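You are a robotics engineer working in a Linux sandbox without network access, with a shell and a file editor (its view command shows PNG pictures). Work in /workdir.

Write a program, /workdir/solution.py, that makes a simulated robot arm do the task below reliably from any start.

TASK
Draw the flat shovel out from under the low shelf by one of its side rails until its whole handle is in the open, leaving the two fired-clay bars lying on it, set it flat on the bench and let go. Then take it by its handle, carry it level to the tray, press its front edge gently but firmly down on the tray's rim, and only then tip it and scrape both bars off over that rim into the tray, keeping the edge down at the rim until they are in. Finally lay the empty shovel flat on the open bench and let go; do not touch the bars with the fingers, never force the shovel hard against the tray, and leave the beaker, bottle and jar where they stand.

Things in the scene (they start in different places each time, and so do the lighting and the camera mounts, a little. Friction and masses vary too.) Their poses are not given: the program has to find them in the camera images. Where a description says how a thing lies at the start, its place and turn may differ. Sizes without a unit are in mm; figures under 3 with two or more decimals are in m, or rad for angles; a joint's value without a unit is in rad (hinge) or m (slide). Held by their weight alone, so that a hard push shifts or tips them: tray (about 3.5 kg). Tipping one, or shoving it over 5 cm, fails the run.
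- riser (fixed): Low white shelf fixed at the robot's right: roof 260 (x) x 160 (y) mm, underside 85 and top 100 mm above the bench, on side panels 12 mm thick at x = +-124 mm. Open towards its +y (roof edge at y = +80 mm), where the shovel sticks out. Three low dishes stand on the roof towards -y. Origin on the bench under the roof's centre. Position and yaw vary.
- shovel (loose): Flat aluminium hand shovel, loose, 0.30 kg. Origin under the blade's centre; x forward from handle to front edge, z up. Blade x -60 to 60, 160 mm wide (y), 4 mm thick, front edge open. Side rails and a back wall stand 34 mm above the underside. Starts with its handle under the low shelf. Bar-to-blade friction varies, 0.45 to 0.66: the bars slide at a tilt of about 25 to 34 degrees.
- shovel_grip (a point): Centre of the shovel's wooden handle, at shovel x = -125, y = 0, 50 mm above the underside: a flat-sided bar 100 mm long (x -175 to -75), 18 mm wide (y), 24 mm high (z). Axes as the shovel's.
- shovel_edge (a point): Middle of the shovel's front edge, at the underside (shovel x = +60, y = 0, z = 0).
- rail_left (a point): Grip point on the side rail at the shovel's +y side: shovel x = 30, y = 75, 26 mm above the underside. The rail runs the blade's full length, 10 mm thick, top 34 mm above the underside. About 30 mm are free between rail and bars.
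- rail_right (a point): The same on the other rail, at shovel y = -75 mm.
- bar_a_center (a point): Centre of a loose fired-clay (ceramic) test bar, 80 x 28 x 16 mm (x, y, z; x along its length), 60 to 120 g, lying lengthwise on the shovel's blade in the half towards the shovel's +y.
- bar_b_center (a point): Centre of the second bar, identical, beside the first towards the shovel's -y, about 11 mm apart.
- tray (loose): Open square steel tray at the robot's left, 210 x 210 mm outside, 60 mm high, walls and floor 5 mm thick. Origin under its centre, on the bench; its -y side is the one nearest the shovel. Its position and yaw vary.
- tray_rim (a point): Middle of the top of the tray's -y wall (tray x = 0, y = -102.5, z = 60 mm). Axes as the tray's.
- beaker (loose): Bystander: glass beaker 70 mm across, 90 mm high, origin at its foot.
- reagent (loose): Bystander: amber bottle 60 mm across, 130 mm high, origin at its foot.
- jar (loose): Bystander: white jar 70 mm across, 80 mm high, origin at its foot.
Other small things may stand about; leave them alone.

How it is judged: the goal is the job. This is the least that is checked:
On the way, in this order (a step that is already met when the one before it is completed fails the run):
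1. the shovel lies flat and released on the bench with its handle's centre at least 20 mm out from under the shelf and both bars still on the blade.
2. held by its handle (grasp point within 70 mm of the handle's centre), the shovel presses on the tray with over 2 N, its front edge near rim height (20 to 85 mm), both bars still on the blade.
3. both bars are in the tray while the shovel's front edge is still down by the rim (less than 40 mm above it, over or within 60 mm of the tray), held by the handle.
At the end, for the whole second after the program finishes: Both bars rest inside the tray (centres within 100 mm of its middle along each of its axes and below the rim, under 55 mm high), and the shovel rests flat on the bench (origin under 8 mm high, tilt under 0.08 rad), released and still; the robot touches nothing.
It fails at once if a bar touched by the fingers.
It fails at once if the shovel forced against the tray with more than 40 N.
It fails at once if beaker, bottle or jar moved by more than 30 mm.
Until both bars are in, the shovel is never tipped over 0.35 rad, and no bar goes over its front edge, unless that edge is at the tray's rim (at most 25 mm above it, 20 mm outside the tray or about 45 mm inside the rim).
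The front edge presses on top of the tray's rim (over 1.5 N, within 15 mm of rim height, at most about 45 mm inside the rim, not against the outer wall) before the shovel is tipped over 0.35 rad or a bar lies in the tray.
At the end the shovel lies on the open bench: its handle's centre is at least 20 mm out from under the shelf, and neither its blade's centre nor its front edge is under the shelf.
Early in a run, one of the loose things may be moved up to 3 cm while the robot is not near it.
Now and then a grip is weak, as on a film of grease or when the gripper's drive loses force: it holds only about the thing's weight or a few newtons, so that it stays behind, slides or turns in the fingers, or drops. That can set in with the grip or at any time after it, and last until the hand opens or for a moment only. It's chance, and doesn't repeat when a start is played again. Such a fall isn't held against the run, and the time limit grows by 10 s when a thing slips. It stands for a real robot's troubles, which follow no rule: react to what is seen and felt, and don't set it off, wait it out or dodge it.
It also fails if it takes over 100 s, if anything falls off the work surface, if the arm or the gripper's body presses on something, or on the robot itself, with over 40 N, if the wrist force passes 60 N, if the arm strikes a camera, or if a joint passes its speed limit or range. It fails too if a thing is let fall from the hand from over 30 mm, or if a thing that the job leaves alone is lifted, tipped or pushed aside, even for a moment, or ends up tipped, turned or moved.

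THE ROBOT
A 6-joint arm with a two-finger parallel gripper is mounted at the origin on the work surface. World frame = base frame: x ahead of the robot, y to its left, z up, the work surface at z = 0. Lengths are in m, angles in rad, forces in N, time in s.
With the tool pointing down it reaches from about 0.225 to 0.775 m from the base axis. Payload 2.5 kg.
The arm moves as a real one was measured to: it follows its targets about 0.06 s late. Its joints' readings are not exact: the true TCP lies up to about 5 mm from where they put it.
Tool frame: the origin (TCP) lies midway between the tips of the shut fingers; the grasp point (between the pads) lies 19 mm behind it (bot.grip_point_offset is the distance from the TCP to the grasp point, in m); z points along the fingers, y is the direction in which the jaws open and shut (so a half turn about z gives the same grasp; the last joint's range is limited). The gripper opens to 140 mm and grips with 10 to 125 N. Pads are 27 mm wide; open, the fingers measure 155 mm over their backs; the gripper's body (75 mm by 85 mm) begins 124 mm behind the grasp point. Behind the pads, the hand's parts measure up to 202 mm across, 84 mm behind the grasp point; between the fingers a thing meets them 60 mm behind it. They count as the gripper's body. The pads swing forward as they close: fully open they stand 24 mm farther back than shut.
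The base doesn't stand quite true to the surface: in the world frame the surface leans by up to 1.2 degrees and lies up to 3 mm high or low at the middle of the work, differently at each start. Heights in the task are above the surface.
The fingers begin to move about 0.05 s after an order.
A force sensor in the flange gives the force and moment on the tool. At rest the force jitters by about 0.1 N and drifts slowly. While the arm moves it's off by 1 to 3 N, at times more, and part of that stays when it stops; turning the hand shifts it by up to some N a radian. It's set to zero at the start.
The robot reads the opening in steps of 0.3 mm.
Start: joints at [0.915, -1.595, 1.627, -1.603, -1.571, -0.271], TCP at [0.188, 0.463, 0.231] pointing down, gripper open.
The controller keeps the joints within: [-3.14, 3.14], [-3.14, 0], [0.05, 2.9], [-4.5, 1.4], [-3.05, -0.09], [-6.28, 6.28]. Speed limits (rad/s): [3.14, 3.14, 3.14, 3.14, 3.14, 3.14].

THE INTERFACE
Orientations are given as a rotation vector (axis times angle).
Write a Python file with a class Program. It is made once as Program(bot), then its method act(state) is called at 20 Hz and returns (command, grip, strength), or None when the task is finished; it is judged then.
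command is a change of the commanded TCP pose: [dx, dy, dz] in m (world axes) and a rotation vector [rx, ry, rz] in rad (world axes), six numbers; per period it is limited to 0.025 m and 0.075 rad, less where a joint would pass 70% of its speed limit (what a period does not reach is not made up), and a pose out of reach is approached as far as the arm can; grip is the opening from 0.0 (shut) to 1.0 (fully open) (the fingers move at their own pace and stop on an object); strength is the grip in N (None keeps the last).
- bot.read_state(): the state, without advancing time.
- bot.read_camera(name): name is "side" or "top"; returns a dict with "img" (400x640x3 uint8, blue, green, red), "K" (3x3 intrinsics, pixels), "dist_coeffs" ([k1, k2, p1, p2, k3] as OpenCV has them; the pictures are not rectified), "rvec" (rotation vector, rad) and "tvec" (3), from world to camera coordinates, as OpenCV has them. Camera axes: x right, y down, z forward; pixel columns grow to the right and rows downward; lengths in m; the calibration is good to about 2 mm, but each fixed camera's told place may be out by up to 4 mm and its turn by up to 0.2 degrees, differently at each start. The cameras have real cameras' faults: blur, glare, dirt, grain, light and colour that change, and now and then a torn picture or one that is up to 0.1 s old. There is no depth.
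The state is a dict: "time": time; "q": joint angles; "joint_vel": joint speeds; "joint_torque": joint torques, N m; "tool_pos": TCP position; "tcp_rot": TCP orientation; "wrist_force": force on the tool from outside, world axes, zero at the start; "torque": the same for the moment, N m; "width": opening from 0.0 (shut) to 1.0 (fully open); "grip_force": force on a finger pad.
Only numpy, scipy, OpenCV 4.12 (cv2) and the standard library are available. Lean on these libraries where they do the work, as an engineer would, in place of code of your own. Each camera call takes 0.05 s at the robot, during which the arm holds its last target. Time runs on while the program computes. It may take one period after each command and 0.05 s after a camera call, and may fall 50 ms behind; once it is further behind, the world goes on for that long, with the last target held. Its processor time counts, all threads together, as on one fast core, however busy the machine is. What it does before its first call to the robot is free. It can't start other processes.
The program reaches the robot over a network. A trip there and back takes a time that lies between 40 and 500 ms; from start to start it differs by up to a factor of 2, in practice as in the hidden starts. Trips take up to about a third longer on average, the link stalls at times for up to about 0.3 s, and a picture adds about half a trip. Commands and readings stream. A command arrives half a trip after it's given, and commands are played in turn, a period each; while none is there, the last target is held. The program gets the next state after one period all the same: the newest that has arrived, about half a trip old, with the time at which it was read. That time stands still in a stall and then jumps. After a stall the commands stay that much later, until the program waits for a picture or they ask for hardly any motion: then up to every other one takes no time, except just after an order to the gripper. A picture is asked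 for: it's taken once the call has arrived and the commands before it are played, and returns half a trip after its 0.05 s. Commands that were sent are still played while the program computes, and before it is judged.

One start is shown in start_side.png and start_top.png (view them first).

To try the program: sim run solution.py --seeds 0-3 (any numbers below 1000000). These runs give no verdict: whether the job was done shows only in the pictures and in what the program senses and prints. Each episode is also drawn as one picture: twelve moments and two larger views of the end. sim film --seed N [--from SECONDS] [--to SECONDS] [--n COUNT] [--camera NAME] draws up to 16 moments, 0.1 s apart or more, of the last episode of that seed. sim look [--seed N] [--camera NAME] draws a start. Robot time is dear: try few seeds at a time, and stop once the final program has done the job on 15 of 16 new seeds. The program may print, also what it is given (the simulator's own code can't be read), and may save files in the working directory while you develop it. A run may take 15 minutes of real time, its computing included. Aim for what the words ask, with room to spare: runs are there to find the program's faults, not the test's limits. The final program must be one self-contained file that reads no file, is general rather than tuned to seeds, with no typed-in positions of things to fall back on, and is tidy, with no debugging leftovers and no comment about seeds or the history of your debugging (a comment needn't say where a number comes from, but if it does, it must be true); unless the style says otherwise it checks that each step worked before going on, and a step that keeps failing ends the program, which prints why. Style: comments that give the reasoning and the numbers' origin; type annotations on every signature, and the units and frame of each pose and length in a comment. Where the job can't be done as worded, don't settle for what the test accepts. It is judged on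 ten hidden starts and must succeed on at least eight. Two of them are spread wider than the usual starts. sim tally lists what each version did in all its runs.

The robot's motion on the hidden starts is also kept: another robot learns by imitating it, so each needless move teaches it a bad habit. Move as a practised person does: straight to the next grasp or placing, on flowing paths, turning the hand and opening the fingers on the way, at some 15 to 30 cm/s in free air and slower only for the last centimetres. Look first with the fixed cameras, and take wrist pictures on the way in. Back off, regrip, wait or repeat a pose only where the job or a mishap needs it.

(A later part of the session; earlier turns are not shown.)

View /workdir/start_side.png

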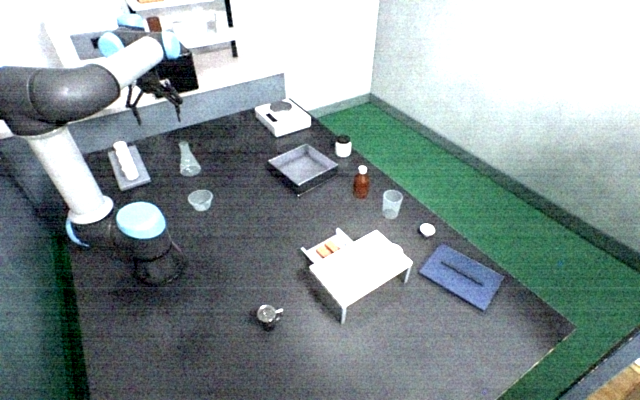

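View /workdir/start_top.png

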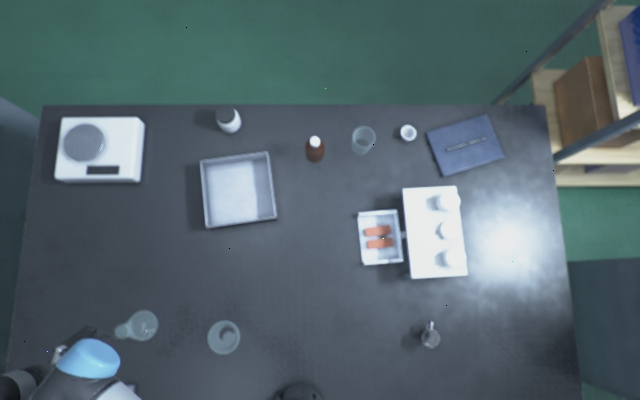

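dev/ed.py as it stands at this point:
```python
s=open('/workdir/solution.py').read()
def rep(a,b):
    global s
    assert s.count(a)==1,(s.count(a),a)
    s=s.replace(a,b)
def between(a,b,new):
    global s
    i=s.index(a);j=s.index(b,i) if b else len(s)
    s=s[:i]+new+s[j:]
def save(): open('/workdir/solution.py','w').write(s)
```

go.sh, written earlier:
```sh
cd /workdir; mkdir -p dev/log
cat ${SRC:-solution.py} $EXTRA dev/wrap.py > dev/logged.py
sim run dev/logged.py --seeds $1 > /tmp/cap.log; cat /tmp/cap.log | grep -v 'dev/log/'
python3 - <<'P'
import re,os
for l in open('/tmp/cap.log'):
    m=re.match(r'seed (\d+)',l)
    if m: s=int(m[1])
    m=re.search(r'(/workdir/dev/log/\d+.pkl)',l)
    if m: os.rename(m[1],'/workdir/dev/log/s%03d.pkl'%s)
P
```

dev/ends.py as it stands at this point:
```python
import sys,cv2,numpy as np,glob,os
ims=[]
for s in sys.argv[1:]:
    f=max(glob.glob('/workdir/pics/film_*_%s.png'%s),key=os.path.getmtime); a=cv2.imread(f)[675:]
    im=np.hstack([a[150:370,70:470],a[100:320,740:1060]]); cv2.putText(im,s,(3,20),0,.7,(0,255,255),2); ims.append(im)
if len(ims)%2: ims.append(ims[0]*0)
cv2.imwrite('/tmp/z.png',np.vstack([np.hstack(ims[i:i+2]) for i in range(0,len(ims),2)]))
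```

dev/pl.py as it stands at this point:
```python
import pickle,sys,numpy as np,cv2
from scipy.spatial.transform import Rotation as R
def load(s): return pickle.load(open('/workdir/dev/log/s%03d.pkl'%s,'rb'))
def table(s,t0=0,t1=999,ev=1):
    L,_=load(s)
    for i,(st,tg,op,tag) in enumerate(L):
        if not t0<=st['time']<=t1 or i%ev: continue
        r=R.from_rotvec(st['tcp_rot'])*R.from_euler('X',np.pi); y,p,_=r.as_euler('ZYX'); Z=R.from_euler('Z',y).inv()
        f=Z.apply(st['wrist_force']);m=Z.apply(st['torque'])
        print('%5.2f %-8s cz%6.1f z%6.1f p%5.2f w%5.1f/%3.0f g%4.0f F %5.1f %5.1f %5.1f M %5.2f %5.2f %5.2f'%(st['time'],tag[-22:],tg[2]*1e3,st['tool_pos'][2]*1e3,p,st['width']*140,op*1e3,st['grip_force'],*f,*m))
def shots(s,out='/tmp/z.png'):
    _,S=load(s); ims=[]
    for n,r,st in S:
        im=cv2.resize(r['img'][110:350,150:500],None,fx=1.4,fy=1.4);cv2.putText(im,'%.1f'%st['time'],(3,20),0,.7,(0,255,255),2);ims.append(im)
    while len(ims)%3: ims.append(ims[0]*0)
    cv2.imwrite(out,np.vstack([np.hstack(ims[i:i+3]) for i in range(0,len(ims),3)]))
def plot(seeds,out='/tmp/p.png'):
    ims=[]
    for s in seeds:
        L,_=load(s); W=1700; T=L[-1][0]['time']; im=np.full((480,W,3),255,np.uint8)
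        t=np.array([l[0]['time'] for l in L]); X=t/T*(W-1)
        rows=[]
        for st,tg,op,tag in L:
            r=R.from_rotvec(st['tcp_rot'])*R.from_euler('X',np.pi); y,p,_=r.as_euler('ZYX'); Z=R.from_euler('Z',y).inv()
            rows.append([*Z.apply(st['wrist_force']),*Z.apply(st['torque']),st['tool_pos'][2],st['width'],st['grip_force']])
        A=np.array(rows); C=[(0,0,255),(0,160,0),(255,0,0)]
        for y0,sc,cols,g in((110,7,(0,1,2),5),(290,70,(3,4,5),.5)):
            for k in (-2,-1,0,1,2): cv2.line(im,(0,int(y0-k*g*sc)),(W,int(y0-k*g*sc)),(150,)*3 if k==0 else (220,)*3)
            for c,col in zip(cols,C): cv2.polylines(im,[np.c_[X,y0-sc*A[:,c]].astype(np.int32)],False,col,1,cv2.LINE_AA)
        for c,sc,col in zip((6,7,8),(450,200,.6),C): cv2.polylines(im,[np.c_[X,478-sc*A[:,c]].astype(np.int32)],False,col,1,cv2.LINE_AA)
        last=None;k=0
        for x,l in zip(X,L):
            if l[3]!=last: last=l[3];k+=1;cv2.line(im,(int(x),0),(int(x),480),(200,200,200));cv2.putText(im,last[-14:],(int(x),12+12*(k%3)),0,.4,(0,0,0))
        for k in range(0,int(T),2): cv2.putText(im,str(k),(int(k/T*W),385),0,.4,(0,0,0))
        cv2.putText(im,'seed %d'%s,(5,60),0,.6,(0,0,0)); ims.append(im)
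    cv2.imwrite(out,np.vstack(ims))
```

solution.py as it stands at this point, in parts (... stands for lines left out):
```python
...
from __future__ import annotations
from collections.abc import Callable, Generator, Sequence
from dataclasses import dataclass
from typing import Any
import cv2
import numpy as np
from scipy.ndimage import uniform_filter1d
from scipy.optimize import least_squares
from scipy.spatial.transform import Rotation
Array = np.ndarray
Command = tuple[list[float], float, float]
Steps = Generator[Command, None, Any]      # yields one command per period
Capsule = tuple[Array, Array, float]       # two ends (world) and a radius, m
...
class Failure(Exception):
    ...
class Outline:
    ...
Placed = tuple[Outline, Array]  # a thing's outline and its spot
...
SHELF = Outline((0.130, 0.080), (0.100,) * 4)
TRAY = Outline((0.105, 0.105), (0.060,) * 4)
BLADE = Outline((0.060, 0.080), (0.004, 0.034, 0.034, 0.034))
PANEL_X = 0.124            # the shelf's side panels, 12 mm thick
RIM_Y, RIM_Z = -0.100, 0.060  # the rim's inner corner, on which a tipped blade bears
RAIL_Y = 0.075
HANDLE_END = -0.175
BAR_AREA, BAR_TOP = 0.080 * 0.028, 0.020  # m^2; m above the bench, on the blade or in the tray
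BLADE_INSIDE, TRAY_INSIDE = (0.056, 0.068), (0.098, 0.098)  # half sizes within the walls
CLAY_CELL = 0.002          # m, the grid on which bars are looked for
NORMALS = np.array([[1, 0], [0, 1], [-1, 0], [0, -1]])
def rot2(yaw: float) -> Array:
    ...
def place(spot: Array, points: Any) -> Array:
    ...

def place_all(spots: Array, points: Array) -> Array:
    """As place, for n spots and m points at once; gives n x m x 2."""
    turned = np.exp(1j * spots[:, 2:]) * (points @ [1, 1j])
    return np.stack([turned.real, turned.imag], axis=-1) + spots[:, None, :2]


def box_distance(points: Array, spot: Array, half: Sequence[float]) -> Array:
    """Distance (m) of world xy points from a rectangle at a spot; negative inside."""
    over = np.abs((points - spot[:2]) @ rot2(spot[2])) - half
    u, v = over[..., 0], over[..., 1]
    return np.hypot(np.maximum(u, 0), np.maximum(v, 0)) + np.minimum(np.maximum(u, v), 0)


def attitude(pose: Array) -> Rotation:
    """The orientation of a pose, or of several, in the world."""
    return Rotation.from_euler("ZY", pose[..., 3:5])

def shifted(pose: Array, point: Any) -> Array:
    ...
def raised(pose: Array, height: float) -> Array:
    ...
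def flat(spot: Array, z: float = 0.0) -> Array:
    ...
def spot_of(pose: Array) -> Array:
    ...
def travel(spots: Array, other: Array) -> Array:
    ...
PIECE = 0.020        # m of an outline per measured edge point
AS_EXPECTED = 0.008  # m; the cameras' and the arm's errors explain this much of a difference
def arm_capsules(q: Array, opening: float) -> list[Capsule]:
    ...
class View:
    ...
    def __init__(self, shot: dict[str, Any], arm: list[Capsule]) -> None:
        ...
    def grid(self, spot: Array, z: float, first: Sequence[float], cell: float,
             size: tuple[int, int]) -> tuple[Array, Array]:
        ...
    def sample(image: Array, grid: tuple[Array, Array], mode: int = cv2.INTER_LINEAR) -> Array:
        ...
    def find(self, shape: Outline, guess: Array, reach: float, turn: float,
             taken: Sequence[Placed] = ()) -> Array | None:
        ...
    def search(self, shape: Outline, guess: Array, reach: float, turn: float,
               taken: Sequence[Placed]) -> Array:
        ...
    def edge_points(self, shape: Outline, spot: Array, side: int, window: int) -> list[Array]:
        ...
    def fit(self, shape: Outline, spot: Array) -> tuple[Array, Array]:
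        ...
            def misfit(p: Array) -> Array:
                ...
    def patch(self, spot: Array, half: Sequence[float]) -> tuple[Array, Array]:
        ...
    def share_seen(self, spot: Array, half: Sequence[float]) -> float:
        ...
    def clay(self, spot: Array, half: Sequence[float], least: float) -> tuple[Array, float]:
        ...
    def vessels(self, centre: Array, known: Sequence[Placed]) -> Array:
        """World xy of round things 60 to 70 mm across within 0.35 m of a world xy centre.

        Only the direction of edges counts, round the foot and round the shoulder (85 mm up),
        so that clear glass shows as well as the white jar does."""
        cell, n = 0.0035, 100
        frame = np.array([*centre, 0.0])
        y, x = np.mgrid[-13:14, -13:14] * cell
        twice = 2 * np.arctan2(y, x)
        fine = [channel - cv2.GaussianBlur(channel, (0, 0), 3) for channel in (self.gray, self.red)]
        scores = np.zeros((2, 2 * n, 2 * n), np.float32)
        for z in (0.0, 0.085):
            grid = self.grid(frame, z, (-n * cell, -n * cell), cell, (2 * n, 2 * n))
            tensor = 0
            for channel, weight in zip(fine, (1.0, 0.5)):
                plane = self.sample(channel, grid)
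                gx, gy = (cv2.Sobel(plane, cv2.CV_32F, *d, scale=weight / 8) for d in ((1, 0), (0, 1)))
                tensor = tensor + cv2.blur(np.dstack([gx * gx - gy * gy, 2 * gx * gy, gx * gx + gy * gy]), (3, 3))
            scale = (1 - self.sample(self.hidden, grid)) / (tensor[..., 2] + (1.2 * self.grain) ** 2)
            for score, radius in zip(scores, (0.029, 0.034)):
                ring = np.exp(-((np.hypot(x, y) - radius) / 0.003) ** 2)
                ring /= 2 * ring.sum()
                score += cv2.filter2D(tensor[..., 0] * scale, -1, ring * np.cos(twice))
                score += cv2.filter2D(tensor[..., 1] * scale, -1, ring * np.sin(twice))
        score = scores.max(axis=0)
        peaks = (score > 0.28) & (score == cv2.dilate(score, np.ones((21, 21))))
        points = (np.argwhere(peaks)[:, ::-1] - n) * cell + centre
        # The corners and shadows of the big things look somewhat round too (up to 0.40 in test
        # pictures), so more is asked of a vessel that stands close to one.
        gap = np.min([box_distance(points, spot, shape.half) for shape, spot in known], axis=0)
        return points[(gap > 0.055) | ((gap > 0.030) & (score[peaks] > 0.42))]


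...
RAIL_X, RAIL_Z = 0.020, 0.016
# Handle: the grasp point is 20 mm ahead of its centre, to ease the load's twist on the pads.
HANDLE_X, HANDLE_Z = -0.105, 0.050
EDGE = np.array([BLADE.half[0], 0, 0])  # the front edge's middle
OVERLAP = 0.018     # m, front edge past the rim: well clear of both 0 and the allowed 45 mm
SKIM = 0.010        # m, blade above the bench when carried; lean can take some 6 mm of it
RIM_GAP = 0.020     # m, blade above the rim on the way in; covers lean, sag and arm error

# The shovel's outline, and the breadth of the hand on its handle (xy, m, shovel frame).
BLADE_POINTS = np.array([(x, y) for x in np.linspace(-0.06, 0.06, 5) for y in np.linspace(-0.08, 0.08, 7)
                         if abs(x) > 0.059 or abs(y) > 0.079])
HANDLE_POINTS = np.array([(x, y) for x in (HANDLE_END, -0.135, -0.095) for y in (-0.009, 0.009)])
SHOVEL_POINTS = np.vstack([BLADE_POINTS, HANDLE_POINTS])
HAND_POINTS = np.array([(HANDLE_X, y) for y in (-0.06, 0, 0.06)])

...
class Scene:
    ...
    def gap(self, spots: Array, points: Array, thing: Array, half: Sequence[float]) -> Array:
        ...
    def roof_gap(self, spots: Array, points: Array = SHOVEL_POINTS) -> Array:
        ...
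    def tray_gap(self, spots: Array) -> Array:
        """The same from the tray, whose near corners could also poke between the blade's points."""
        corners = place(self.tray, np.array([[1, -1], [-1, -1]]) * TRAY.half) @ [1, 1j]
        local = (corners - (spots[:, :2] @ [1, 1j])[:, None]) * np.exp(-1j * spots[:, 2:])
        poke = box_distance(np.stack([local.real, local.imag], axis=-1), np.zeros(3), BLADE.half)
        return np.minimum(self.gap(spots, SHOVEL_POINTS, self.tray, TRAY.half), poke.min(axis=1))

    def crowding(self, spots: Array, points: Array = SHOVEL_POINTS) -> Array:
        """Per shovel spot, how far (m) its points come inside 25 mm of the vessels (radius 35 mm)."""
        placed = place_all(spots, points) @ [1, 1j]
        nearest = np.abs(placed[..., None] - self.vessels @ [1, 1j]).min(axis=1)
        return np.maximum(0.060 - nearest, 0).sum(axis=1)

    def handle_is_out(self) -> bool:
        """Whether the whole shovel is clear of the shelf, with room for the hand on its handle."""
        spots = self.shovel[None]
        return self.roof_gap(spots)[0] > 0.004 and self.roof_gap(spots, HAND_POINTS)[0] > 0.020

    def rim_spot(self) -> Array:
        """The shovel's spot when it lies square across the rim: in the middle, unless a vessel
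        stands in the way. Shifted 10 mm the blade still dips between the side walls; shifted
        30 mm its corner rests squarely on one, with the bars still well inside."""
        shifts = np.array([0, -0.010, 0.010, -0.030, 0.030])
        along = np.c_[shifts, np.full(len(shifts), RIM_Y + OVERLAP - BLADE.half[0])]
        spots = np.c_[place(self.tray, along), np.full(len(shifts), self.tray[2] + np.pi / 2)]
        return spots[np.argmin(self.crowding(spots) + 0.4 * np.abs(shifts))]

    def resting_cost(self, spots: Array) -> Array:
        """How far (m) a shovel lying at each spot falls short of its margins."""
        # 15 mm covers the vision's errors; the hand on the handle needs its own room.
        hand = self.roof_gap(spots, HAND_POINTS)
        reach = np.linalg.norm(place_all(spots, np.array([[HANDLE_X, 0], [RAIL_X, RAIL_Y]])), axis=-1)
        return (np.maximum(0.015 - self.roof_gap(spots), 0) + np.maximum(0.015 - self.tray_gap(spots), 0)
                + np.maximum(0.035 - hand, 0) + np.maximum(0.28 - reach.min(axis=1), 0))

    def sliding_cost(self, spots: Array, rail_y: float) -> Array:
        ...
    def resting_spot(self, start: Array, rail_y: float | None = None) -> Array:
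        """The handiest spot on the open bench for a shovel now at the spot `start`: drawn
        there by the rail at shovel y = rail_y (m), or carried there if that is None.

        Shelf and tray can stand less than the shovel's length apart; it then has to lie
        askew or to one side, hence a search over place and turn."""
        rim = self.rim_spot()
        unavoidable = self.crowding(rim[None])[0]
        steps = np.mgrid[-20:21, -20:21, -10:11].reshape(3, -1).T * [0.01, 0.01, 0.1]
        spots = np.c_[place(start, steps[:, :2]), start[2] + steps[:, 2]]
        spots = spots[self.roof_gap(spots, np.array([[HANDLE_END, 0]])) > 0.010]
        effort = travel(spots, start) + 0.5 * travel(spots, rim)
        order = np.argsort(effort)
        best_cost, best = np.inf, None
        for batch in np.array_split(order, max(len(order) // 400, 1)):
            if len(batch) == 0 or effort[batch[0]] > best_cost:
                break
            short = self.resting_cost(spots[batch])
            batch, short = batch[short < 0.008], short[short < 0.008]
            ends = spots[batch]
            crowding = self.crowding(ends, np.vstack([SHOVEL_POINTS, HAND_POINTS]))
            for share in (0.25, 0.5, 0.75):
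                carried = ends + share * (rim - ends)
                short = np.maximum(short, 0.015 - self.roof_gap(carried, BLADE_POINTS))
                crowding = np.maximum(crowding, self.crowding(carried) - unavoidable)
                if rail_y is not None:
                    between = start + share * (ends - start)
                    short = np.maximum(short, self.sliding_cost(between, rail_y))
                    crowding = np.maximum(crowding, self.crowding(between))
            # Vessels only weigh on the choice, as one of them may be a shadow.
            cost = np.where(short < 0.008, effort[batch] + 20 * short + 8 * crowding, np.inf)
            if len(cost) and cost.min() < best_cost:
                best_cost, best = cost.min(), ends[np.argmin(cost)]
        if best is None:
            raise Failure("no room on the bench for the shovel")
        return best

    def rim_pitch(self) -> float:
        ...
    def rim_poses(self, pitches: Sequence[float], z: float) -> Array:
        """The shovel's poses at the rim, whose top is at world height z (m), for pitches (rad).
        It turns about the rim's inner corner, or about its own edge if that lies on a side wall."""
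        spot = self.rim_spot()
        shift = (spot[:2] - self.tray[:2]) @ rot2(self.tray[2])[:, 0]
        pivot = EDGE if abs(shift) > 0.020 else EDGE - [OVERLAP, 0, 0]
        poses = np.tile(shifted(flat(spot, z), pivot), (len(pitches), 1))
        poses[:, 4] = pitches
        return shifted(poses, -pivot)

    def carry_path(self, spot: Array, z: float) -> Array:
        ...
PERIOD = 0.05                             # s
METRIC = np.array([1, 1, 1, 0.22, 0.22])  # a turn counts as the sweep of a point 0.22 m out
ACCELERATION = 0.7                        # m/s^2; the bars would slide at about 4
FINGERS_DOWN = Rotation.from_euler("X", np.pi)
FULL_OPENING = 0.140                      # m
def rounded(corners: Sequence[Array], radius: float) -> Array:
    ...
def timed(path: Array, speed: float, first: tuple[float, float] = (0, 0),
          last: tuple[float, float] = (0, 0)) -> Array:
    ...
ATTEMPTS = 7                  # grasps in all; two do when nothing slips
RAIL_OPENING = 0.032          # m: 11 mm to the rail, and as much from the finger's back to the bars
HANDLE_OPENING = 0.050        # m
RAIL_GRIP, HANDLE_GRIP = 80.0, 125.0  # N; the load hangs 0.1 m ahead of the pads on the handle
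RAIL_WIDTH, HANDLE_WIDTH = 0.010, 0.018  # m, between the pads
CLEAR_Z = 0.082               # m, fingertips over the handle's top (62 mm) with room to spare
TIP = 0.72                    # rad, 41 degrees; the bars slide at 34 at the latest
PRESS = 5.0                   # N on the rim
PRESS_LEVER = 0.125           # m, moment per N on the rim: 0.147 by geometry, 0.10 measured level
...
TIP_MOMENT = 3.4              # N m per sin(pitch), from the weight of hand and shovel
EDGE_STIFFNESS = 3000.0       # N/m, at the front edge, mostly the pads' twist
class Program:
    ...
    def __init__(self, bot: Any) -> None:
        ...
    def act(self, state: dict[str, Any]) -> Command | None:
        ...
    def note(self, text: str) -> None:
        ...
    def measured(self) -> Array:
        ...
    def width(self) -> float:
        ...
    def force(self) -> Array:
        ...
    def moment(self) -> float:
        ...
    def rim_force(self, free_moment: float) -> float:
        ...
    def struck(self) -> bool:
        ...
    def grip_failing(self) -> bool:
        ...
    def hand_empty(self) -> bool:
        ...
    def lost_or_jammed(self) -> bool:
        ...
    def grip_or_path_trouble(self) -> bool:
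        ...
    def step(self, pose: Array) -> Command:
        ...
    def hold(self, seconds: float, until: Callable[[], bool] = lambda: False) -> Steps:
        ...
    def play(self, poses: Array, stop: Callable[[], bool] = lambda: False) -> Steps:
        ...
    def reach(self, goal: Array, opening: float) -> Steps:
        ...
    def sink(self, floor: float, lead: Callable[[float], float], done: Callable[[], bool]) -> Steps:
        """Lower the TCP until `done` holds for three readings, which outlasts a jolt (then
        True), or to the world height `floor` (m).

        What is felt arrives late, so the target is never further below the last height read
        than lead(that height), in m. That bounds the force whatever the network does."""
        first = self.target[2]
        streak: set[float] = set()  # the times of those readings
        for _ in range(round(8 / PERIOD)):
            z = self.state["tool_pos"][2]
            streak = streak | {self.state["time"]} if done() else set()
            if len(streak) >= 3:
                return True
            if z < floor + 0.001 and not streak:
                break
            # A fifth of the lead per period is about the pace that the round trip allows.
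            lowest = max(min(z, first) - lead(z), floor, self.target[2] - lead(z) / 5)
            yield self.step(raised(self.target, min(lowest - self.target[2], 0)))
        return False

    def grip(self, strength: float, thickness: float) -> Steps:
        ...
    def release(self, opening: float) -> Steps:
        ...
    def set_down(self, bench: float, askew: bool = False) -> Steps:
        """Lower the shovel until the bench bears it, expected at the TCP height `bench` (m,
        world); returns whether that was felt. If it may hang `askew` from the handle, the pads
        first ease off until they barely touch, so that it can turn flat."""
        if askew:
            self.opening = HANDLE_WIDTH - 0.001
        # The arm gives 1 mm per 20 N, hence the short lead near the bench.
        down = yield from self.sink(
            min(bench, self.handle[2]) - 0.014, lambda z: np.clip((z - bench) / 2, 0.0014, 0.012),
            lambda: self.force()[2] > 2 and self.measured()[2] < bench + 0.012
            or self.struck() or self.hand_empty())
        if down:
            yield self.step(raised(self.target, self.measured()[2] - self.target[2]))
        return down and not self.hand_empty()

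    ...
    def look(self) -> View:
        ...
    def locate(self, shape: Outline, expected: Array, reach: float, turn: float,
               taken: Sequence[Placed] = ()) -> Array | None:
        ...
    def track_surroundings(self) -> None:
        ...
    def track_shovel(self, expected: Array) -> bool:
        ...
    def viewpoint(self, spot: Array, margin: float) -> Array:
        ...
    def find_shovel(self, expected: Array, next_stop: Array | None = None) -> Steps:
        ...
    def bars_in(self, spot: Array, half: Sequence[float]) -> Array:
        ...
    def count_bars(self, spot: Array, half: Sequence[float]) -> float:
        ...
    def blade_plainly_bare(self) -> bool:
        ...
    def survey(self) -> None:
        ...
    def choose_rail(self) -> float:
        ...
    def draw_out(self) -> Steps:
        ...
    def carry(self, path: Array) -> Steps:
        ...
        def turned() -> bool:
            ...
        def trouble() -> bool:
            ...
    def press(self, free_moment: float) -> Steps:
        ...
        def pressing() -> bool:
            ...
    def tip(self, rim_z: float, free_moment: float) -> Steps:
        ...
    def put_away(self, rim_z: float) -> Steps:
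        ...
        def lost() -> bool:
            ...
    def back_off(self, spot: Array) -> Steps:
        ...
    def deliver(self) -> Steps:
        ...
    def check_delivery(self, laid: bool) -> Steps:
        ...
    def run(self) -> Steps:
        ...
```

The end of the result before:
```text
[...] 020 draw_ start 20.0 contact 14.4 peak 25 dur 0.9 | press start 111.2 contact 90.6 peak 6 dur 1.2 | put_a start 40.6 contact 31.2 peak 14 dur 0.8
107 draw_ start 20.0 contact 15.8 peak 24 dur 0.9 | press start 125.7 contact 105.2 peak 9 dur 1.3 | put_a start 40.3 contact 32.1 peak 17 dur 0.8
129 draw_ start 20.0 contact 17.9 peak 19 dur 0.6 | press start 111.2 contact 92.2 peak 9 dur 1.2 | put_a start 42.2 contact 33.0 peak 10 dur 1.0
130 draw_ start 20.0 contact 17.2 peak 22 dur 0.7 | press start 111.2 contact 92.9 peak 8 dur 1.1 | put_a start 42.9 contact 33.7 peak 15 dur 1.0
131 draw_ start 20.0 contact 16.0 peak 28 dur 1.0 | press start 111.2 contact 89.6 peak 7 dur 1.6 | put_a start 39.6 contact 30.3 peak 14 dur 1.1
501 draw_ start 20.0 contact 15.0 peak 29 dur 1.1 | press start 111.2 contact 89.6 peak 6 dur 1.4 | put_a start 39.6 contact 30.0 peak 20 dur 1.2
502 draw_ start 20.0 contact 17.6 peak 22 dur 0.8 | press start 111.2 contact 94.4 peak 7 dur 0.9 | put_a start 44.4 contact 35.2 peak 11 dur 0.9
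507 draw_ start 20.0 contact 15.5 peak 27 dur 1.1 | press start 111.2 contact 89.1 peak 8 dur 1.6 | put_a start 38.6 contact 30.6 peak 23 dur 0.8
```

```bash
cd /workdir/dev; python3 - <<'E'
from ed import *
rep('''            z = self.state["tool_pos"][2]
            streak''','''            z = min(self.state["tool_pos"][2], first)  # early readings are still of the way here
            streak''')
rep("max(min(z, first) - lead(z), floor","max(z - lead(z), floor")
between("        # The arm gives 1 mm per 20 N","        if down:",'''
        def resting() -> bool:
            above = self.measured()[2] - bench
            # A grip that has given way lets it down by itself, and then no force comes.
            return (self.force()[2] > 2 and above < 0.012 or self.struck() or self.hand_empty()
                    or self.grip_failing() and above < 0.005 and not askew)

        # The arm gives 1 mm per 20 N, hence the short lead near the bench.
        down = yield from self.sink(min(bench, self.handle[2]) - 0.014,
                                    lambda z: np.clip((z - bench - 0.002) / 2, 0.0013, 0.012), resting)
''')
rep('''def box_distance(points: Array, spot: Array, half: Sequence[float]) -> Array:
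    """Distance (m) of world xy points from a rectangle at a spot; negative inside."""
    over = np.abs((points - spot[:2]) @ rot2(spot[2])) - half
    u, v = over[..., 0], over[..., 1]
    return np.hypot(np.maximum(u, 0), np.maximum(v, 0)) + np.minimum(np.maximum(u, v), 0)
''','''def seen_from(spots: Array, points: Array) -> Array:
    """The reverse: m world xy points in the frames of n spots; gives n x m x 2."""
    local = (points @ [1, 1j] - (spots[:, :2] @ [1, 1j])[:, None]) * np.exp(-1j * spots[:, 2:])
    return np.stack([local.real, local.imag], axis=-1)


def outside(points: Array, half: Sequence[float]) -> Array:
    """Distance (m) of xy points from a rectangle about their frame's origin; negative inside."""
    u, v = np.abs(points[..., 0]) - half[0], np.abs(points[..., 1]) - half[1]
    return np.hypot(np.maximum(u, 0), np.maximum(v, 0)) + np.minimum(np.maximum(u, v), 0)


def box_distance(points: Array, spot: Array, half: Sequence[float]) -> Array:
    """The same for world xy points and a rectangle at a spot."""
    return outside((points - spot[:2]) @ rot2(spot[2]), half)
''')
between("        corners = place(self.tray, np.array","    def handle_is_out",'''        corners = place(self.tray, np.array([[1, -1], [-1, -1], [-1, 1]]) * TRAY.half)
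        poke = outside(seen_from(spots, corners), BLADE.half).min(axis=1)
        return np.minimum(self.gap(spots, SHOVEL_POINTS, self.tray, TRAY.half), poke)

    def crowding(self, spots: Array, hand: float = 0.030) -> Array:
        """Per shovel spot, how far (m) the vessels (radius 35 mm) come inside 25 mm of the blade,
        the handle or the hand on it, which reaches `hand` m to each side at their height."""
        vessels = seen_from(spots, self.vessels)
        nearest = np.minimum.reduce([outside(vessels, BLADE.half),
                                     outside(vessels - [HANDLE_END + 0.06, 0], (0.06, 0.009)),
                                     outside(vessels - [HANDLE_X, 0], (0.018, hand))])
        return np.maximum(0.060 - nearest, 0).sum(axis=1)

''')
between("    def rim_spot(self","    def resting_cost",'''    def rim_spot(self) -> Array:
        """The shovel's spot at the rim: the first choice of RIM_CHOICES, unless a vessel stands
        in the way there or just behind it."""
        edges = np.c_[place(self.tray, RIM_CHOICES[:, :2]), self.tray[2] + RIM_CHOICES[:, 2]]
        spots, behind = (np.c_[place_all(edges, np.array([[-back, 0]]))[:, 0], edges[:, 2]]
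                         for back in (BLADE.half[0], BLADE.half[0] + 0.04))
        return spots[np.argmin(self.crowding(spots) + 0.3 * self.crowding(behind) + RIM_CHOICES[:, 3])]

''')
rep('''# The shovel's outline, and''','''# Places to pour from: the front edge's x, y (m) and the shovel's yaw (rad) in the tray's frame,
# and the crowding (m) that a place has to spare the vessels to be worth taking.
RIM_CHOICES = np.array([
    (0, RIM_Y + OVERLAP, np.pi / 2, 0),
    # Shifted 10 mm, the blade still dips between the side walls.
    *((x, RIM_Y + OVERLAP, np.pi / 2, 0.005) for x in (-0.010, 0.010)),
    # Shifted 30 mm, one end of the edge rests on a side wall, with the bars still well inside.
    *((x, RIM_Y + OVERLAP, np.pi / 2, 0.012) for x in (-0.030, 0.030)),
    # Across the corner on the robot's side, the edge rests on two walls that are 100 mm apart
    # there; the bars take 67 mm.
    (RIM_Y + 0.035, RIM_Y + 0.035, np.pi / 4, 0.022),
])

# The shovel's outline, and''')
rep("self.crowding(ends, np.vstack([SHOVEL_POINTS, HAND_POINTS]))","self.crowding(ends, hand=0.060)")
rep("or about its own edge if that lies on a side wall.","or about its own edge if a wall is under that.")
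rep("for share in (0.25, 0.5, 0.75):","for share in (0.2, 0.4, 0.6, 0.8):")
save()
E
python3 tv2.py | awk '{print $1,$(NF-4),$(NF-3),$(NF-2),$(NF-1),$NF}' | grep -v "0. 0. 0.\]"; python3 t4.py
cat > t6.py <<'E'
import sys; sys.path.insert(0,'/workdir')
from solution import *
import time,collections
np.set_printoptions(precision=3,suppress=True,linewidth=200)
rng=np.random.default_rng(1);U=rng.uniform;n=0;T=[];ch=collections.Counter();hit=0
while n<300:
    sh=np.array([U(.40,.62),U(-.50,-.24),U(-.3,.3)]);tr=np.array([U(.36,.69),U(.11,.38),U(-.33,.33)])
    sv=np.array([*place(sh,(U(-.015,.015),U(.14,.155))),sh[2]+np.pi/2+U(-.07,.07)])
    V=np.array([[U(.61,.83),y+U(-.06,.06)] for y in(-.15,0,.13)])
    sc=Scene(sh,tr,sv,V)
    if sc.tray_gap(sv[None])[0]<.05 or min(box_distance(V,q,o.half).min() for q,o in((sh,SHELF),(tr,TRAY),(sv,BLADE)))<.05: continue
    n+=1;t=time.process_time()
    try: r=sc.resting_spot(sv,RAIL_Y);T.append(time.process_time()-t);rim=sc.rim_spot();r2=sc.resting_spot(rim)
    except Failure: print('fail',sh,tr);continue
    ch[tuple(((rim[:2]-tr[:2])@rot2(tr[2])).round(3)+0)]+=1
    def cl(a,b):
        S=np.linspace(a,b,40);v=seen_from(S,V)
        return np.minimum(outside(v,BLADE.half),outside(v-[-.115,0],(.06,.009))).min()-.035
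    c=[cl(sv,r),cl(r,rim),cl(rim,r2)]
    if min(c)<.008: hit+=1;print(np.round(c,3),sh,tr,V[np.argmin(V[:,0])])
print(hit,ch,np.percentile(T,[50,90,100]))
E
python3 t6.py
```

```text
clear 0.03 [0.071 0.023 0.   ] [ 0.548 -0.229 -0.307] [0.53  0.119 0.162] [-0.25   0.071 -0.482]
300 0 [0.022 0.152 0.309]
0.00878842837390754
[0.146 0.006 0.027] [ 0.434 -0.351  0.249] [0.54  0.378 0.282] [0.616 0.003]
[0.001 0.01  0.203] [ 0.615 -0.462 -0.297] [ 0.425  0.226 -0.156] [ 0.638 -0.191]
[ 0.183 -0.012 -0.01 ] [ 0.418 -0.38   0.093] [0.598 0.289 0.189] [0.612 0.122]
[-0.003 -0.052 -0.016] [ 0.471 -0.259  0.252] [0.678 0.299 0.139] [0.637 0.088]
[ 0.138 -0.005  0.003] [ 0.489 -0.478 -0.208] [0.66  0.347 0.3  ] [ 0.653 -0.007]
[-0.007  0.003  0.025] [ 0.608 -0.374 -0.267] [ 0.539  0.214 -0.26 ] [ 0.615 -0.034]
[ 0.143 -0.04   0.027] [ 0.449 -0.316  0.291] [0.575 0.375 0.22 ] [0.613 0.036]
7 Counter({(np.float64(0.0), np.float64(-0.142)): 235, (np.float64(-0.107), np.float64(-0.107)): 46, (np.float64(-0.03), np.float64(-0.142)): 10, (np.float64(-0.01), np.float64(-0.142)): 7, (np.float64(0.03), np.float64(-0.142)): 2}) [0.023 0.067 0.43 ]
```

```bash
cd /workdir/dev; python3 - <<'E'
from ed import *
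rep('''look somewhat round too (up to 0.40 in test
        # pictures), so more''','''look somewhat round too (seldom over 0.35
        # in test pictures), so more''')
rep("score[peaks] > 0.42","score[peaks] > 0.35")
save()
E
cat > ba.py <<'E'
# start / end of each episode's own film, top and side, to spot moved bystanders
import sys,cv2,numpy as np,glob,os
ims=[]
for s in sys.argv[1:]:
    f=max(glob.glob('/workdir/pics/film_*_%s.png'%s),key=os.path.getmtime); a=cv2.imread(f)
    st=cv2.resize(a[0:225,0:300],(600,450),interpolation=2); en=a[675:,600:]; top=a[675:,:600]
    im=np.hstack([st[90:330,170:480],en[90:330,170:480],top[115:355,110:450]]); cv2.putText(im,s,(3,20),0,.7,(0,255,255),2); ims.append(im)
if len(ims)%2: ims.append(ims[0]*0)
cv2.imwrite('/tmp/z.png',np.vstack([np.hstack(ims[i:i+2]) for i in range(0,len(ims),2)]))
E
cd ..; bash dev/go.sh 501; bash dev/go.sh 130; cd dev;  python3 -c "
from pl import *
plot([501,130]);shots(501,'/tmp/s.png')"; python3 ba.py 501 130 500 503 504 505 506 502
```

View /tmp/p.png

View /tmp/z.png

```text
seed 501: ran (24.94 s, 0.25 s of it while the program computed)
  peaks (forces smoothed over 0.04 s; joint_speed as a share of its limit): {'wrist_N': 27.36, 'joint_speed': 0.43}
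  printed:
    5.6 s: no firm hold on the rail
    23.5 s: done
seed 501 drawn, picture: /workdir/pics/film_105_501.png
1 run
seed 130: ran (21.77 s, 0.14 s of it while the program computed)
  peaks (forces smoothed over 0.04 s; joint_speed as a share of its limit): {'wrist_N': 19.63, 'joint_speed': 0.39}
  printed:
    20.3 s: done
seed 130 drawn, picture: /workdir/pics/film_106_130.png
1 run
```

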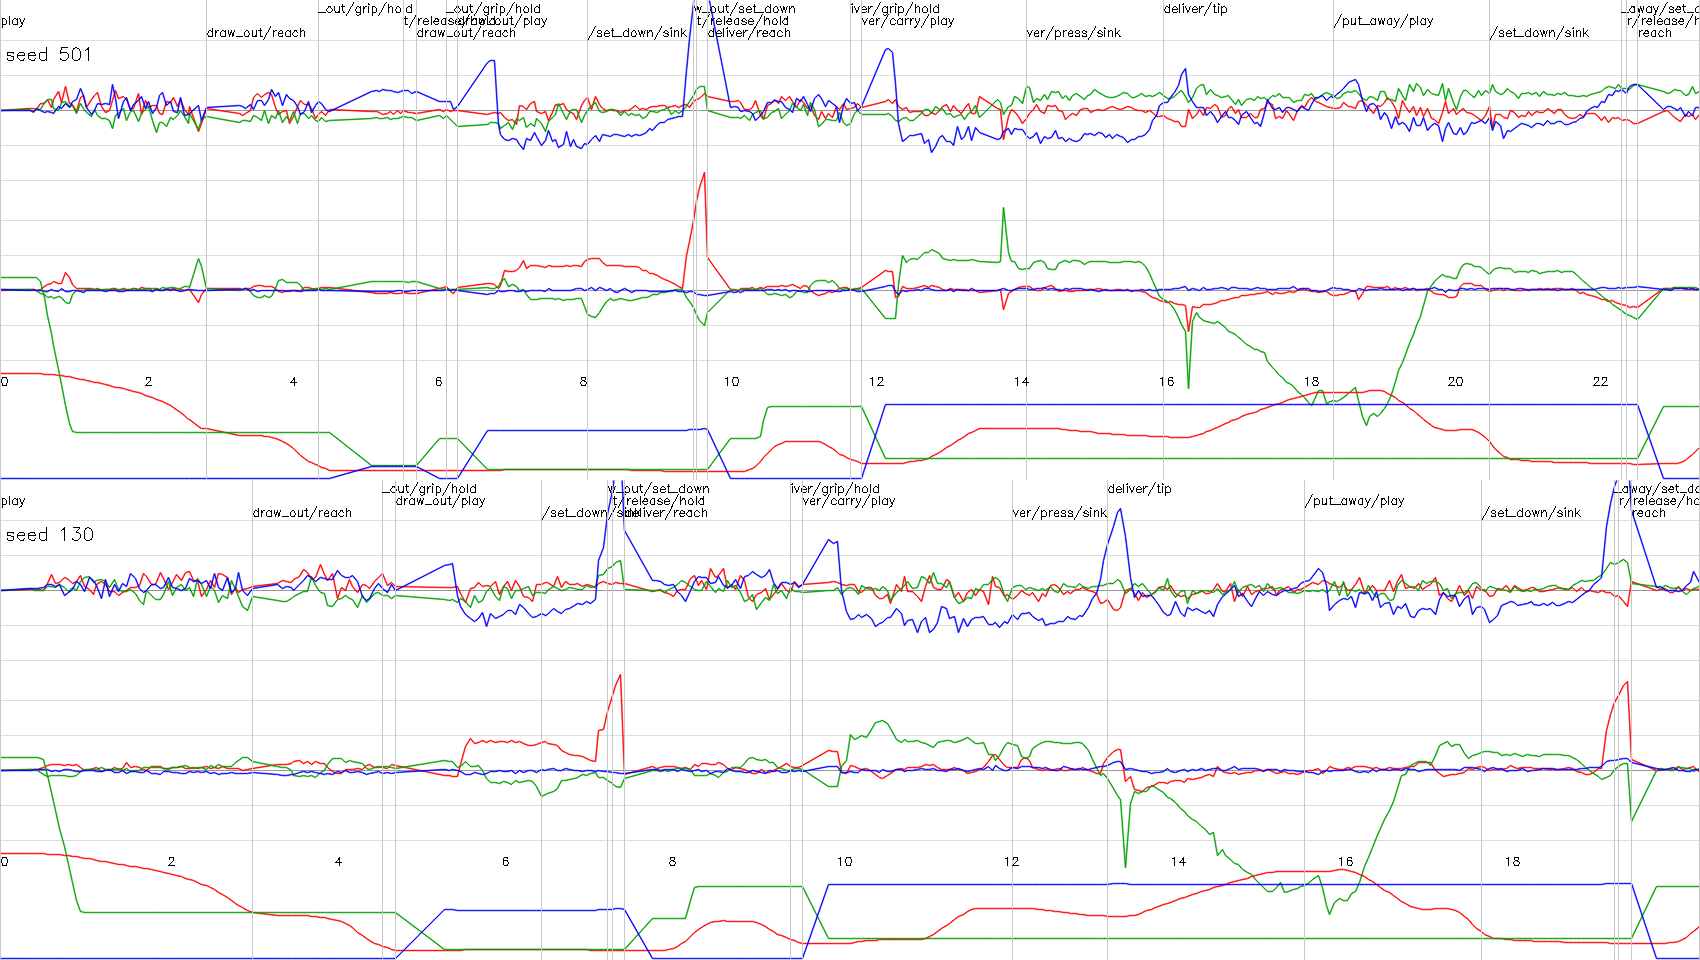

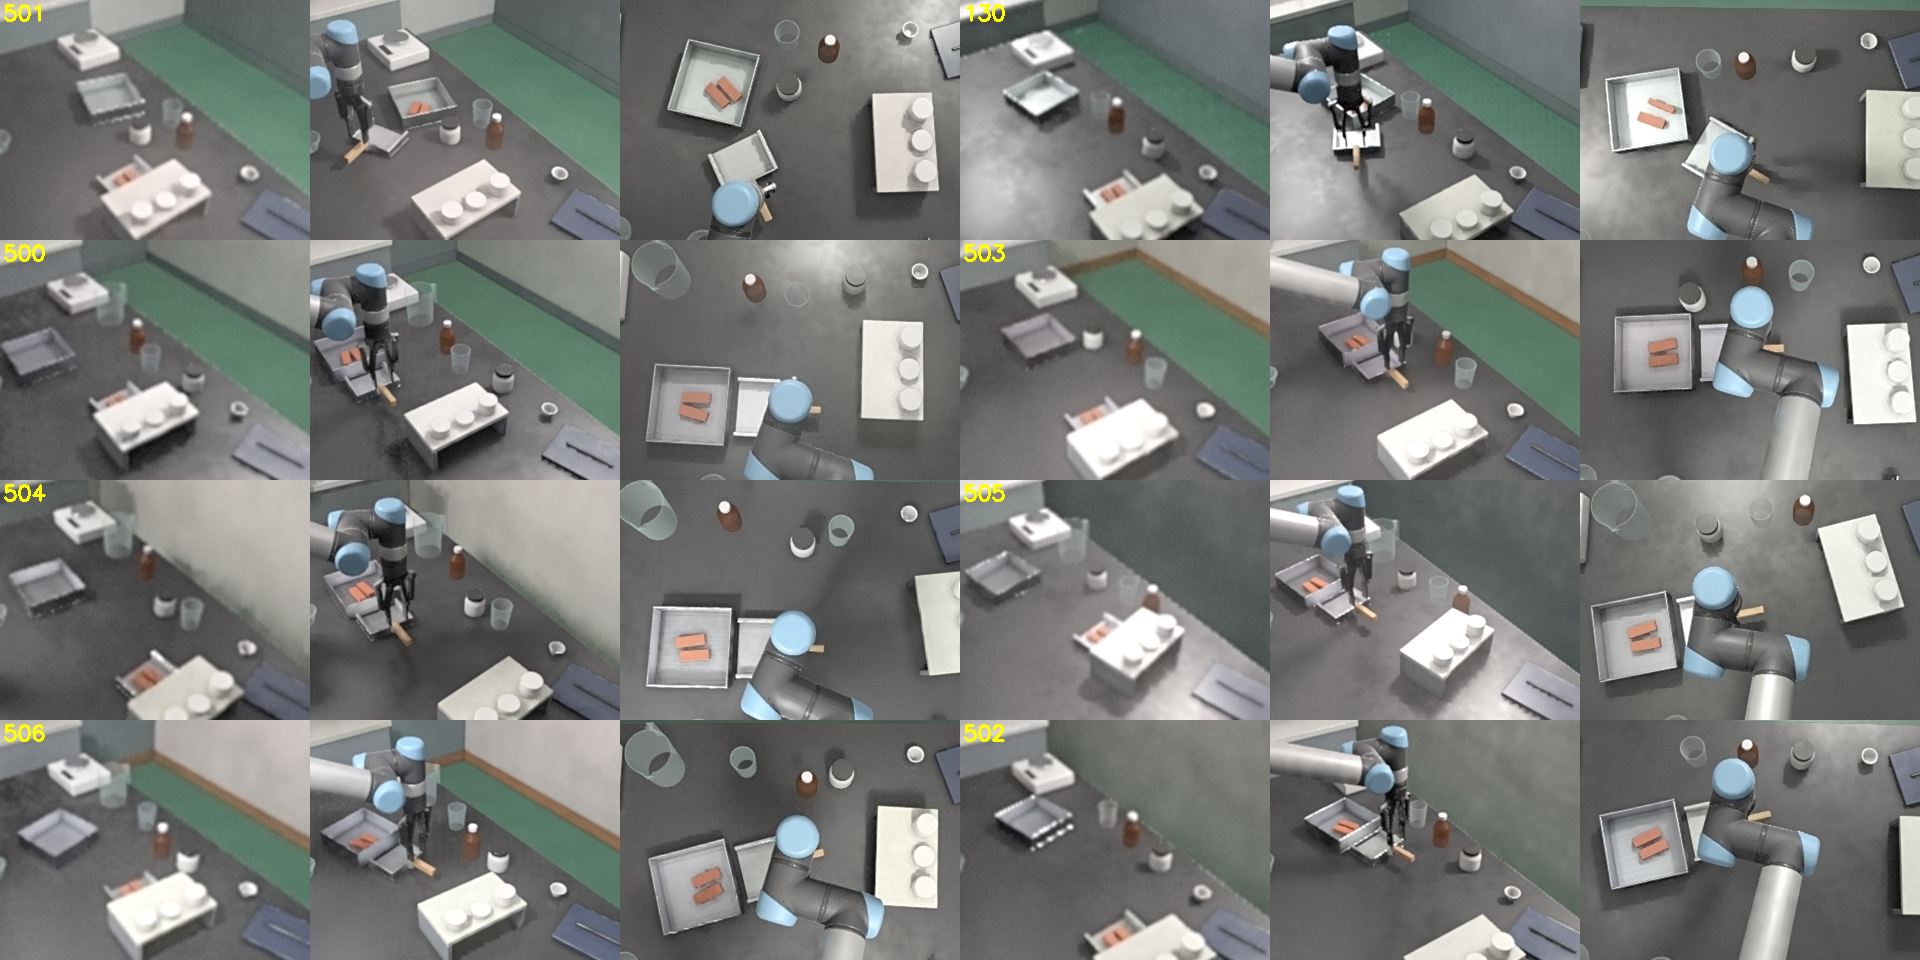

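```bash
cd /workdir/dev; python3 - <<'E'
from ed import *
rep("np.pi / 4, 0.022)","np.pi / 4, 0.032)")
rep("(z - bench - 0.002) / 2, 0.0013","(z - bench - 0.001) / 2, 0.0013")
save()
E
python3 t6.py | tail -1; python3 - <<'E'
import sys,pickle; sys.path.insert(0,'/workdir')
from solution import *
for s in (130,501):
    L,S=pickle.load(open('log/s%03d.pkl'%s,'rb'))
    class B:
        grip_point_offset=.0188
        def read_state(_): return S[0][2]
        def read_camera(_,n): return S[0][1]
    p=Program(B());p.survey();sc=p.scene;r=sc.rim_spot()
    print(s,((r[:2]-sc.tray[:2])@rot2(sc.tray[2])).round(3),sc.crowding(r[None]).round(3))
E
cd ..; md5sum solution.py; sim run solution.py --seeds 700-707 | grep -v drawn; cd dev; python3 ba.py $(seq 700 707)
```

View /tmp/z.png

```text
8 Counter({(np.float64(0.0), np.float64(-0.142)): 235, (np.float64(-0.107), np.float64(-0.107)): 41, (np.float64(-0.03), np.float64(-0.142)): 14, (np.float64(-0.01), np.float64(-0.142)): 7, (np.float64(0.03), np.float64(-0.142)): 3}) [0.022 0.068 0.449]
130 [-0.03  -0.142] [0.]
501 [-0.107 -0.107] [0.025]
538e823b8947ddaba415319364d02b41  solution.py
seed 700: ran (23.13 s, 0.42 s of it while the program computed)
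  peaks (forces smoothed over 0.04 s; joint_speed as a share of its limit): {'wrist_N': 25.37, 'joint_speed': 0.35}
  printed:
    10.3 s: the shovel slipped, caught or missed the rim
    21.7 s: done
seed 701: ran (21.17 s, 0.15 s of it while the program computed)
  peaks (forces smoothed over 0.04 s; joint_speed as a share of its limit): {'wrist_N': 23.37, 'joint_speed': 0.38}
  printed:
    19.7 s: done
seed 702: ran (21.19 s, 0.23 s of it while the program computed)
  peaks (forces smoothed over 0.04 s; joint_speed as a share of its limit): {'wrist_N': 22.32, 'joint_speed': 0.38}
  printed:
    19.7 s: done
seed 703: ran (21.57 s, 0.17 s of it while the program computed)
  peaks (forces smoothed over 0.04 s; joint_speed as a share of its limit): {'wrist_N': 24.93, 'joint_speed': 0.36}
  printed:
    20.1 s: done
seed 704: ran (23.27 s, 0.22 s of it while the program computed)
  peaks (forces smoothed over 0.04 s; joint_speed as a share of its limit): {'wrist_N': 23.08, 'joint_speed': 0.34}
  printed:
    5.7 s: the rail slipped or the shovel caught
    21.8 s: done
seed 705: ran (20.7 s, 0.21 s of it while the program computed)
  peaks (forces smoothed over 0.04 s; joint_speed as a share of its limit): {'wrist_N': 23.77, 'joint_speed': 0.32}
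  printed:
    19.3 s: done
seed 706: ran (22.54 s, 0.14 s of it while the program computed)
  peaks (forces smoothed over 0.04 s; joint_speed as a share of its limit): {'wrist_N': 26.96, 'joint_speed': 0.38}
  printed:
    21.1 s: done
seed 707: ran (19.84 s, 0.14 s of it while the program computed)
  peaks (forces smoothed over 0.04 s; joint_speed as a share of its limit): {'wrist_N': 21.85, 'joint_speed': 0.3}
  printed:
    18.4 s: done
8 run
```

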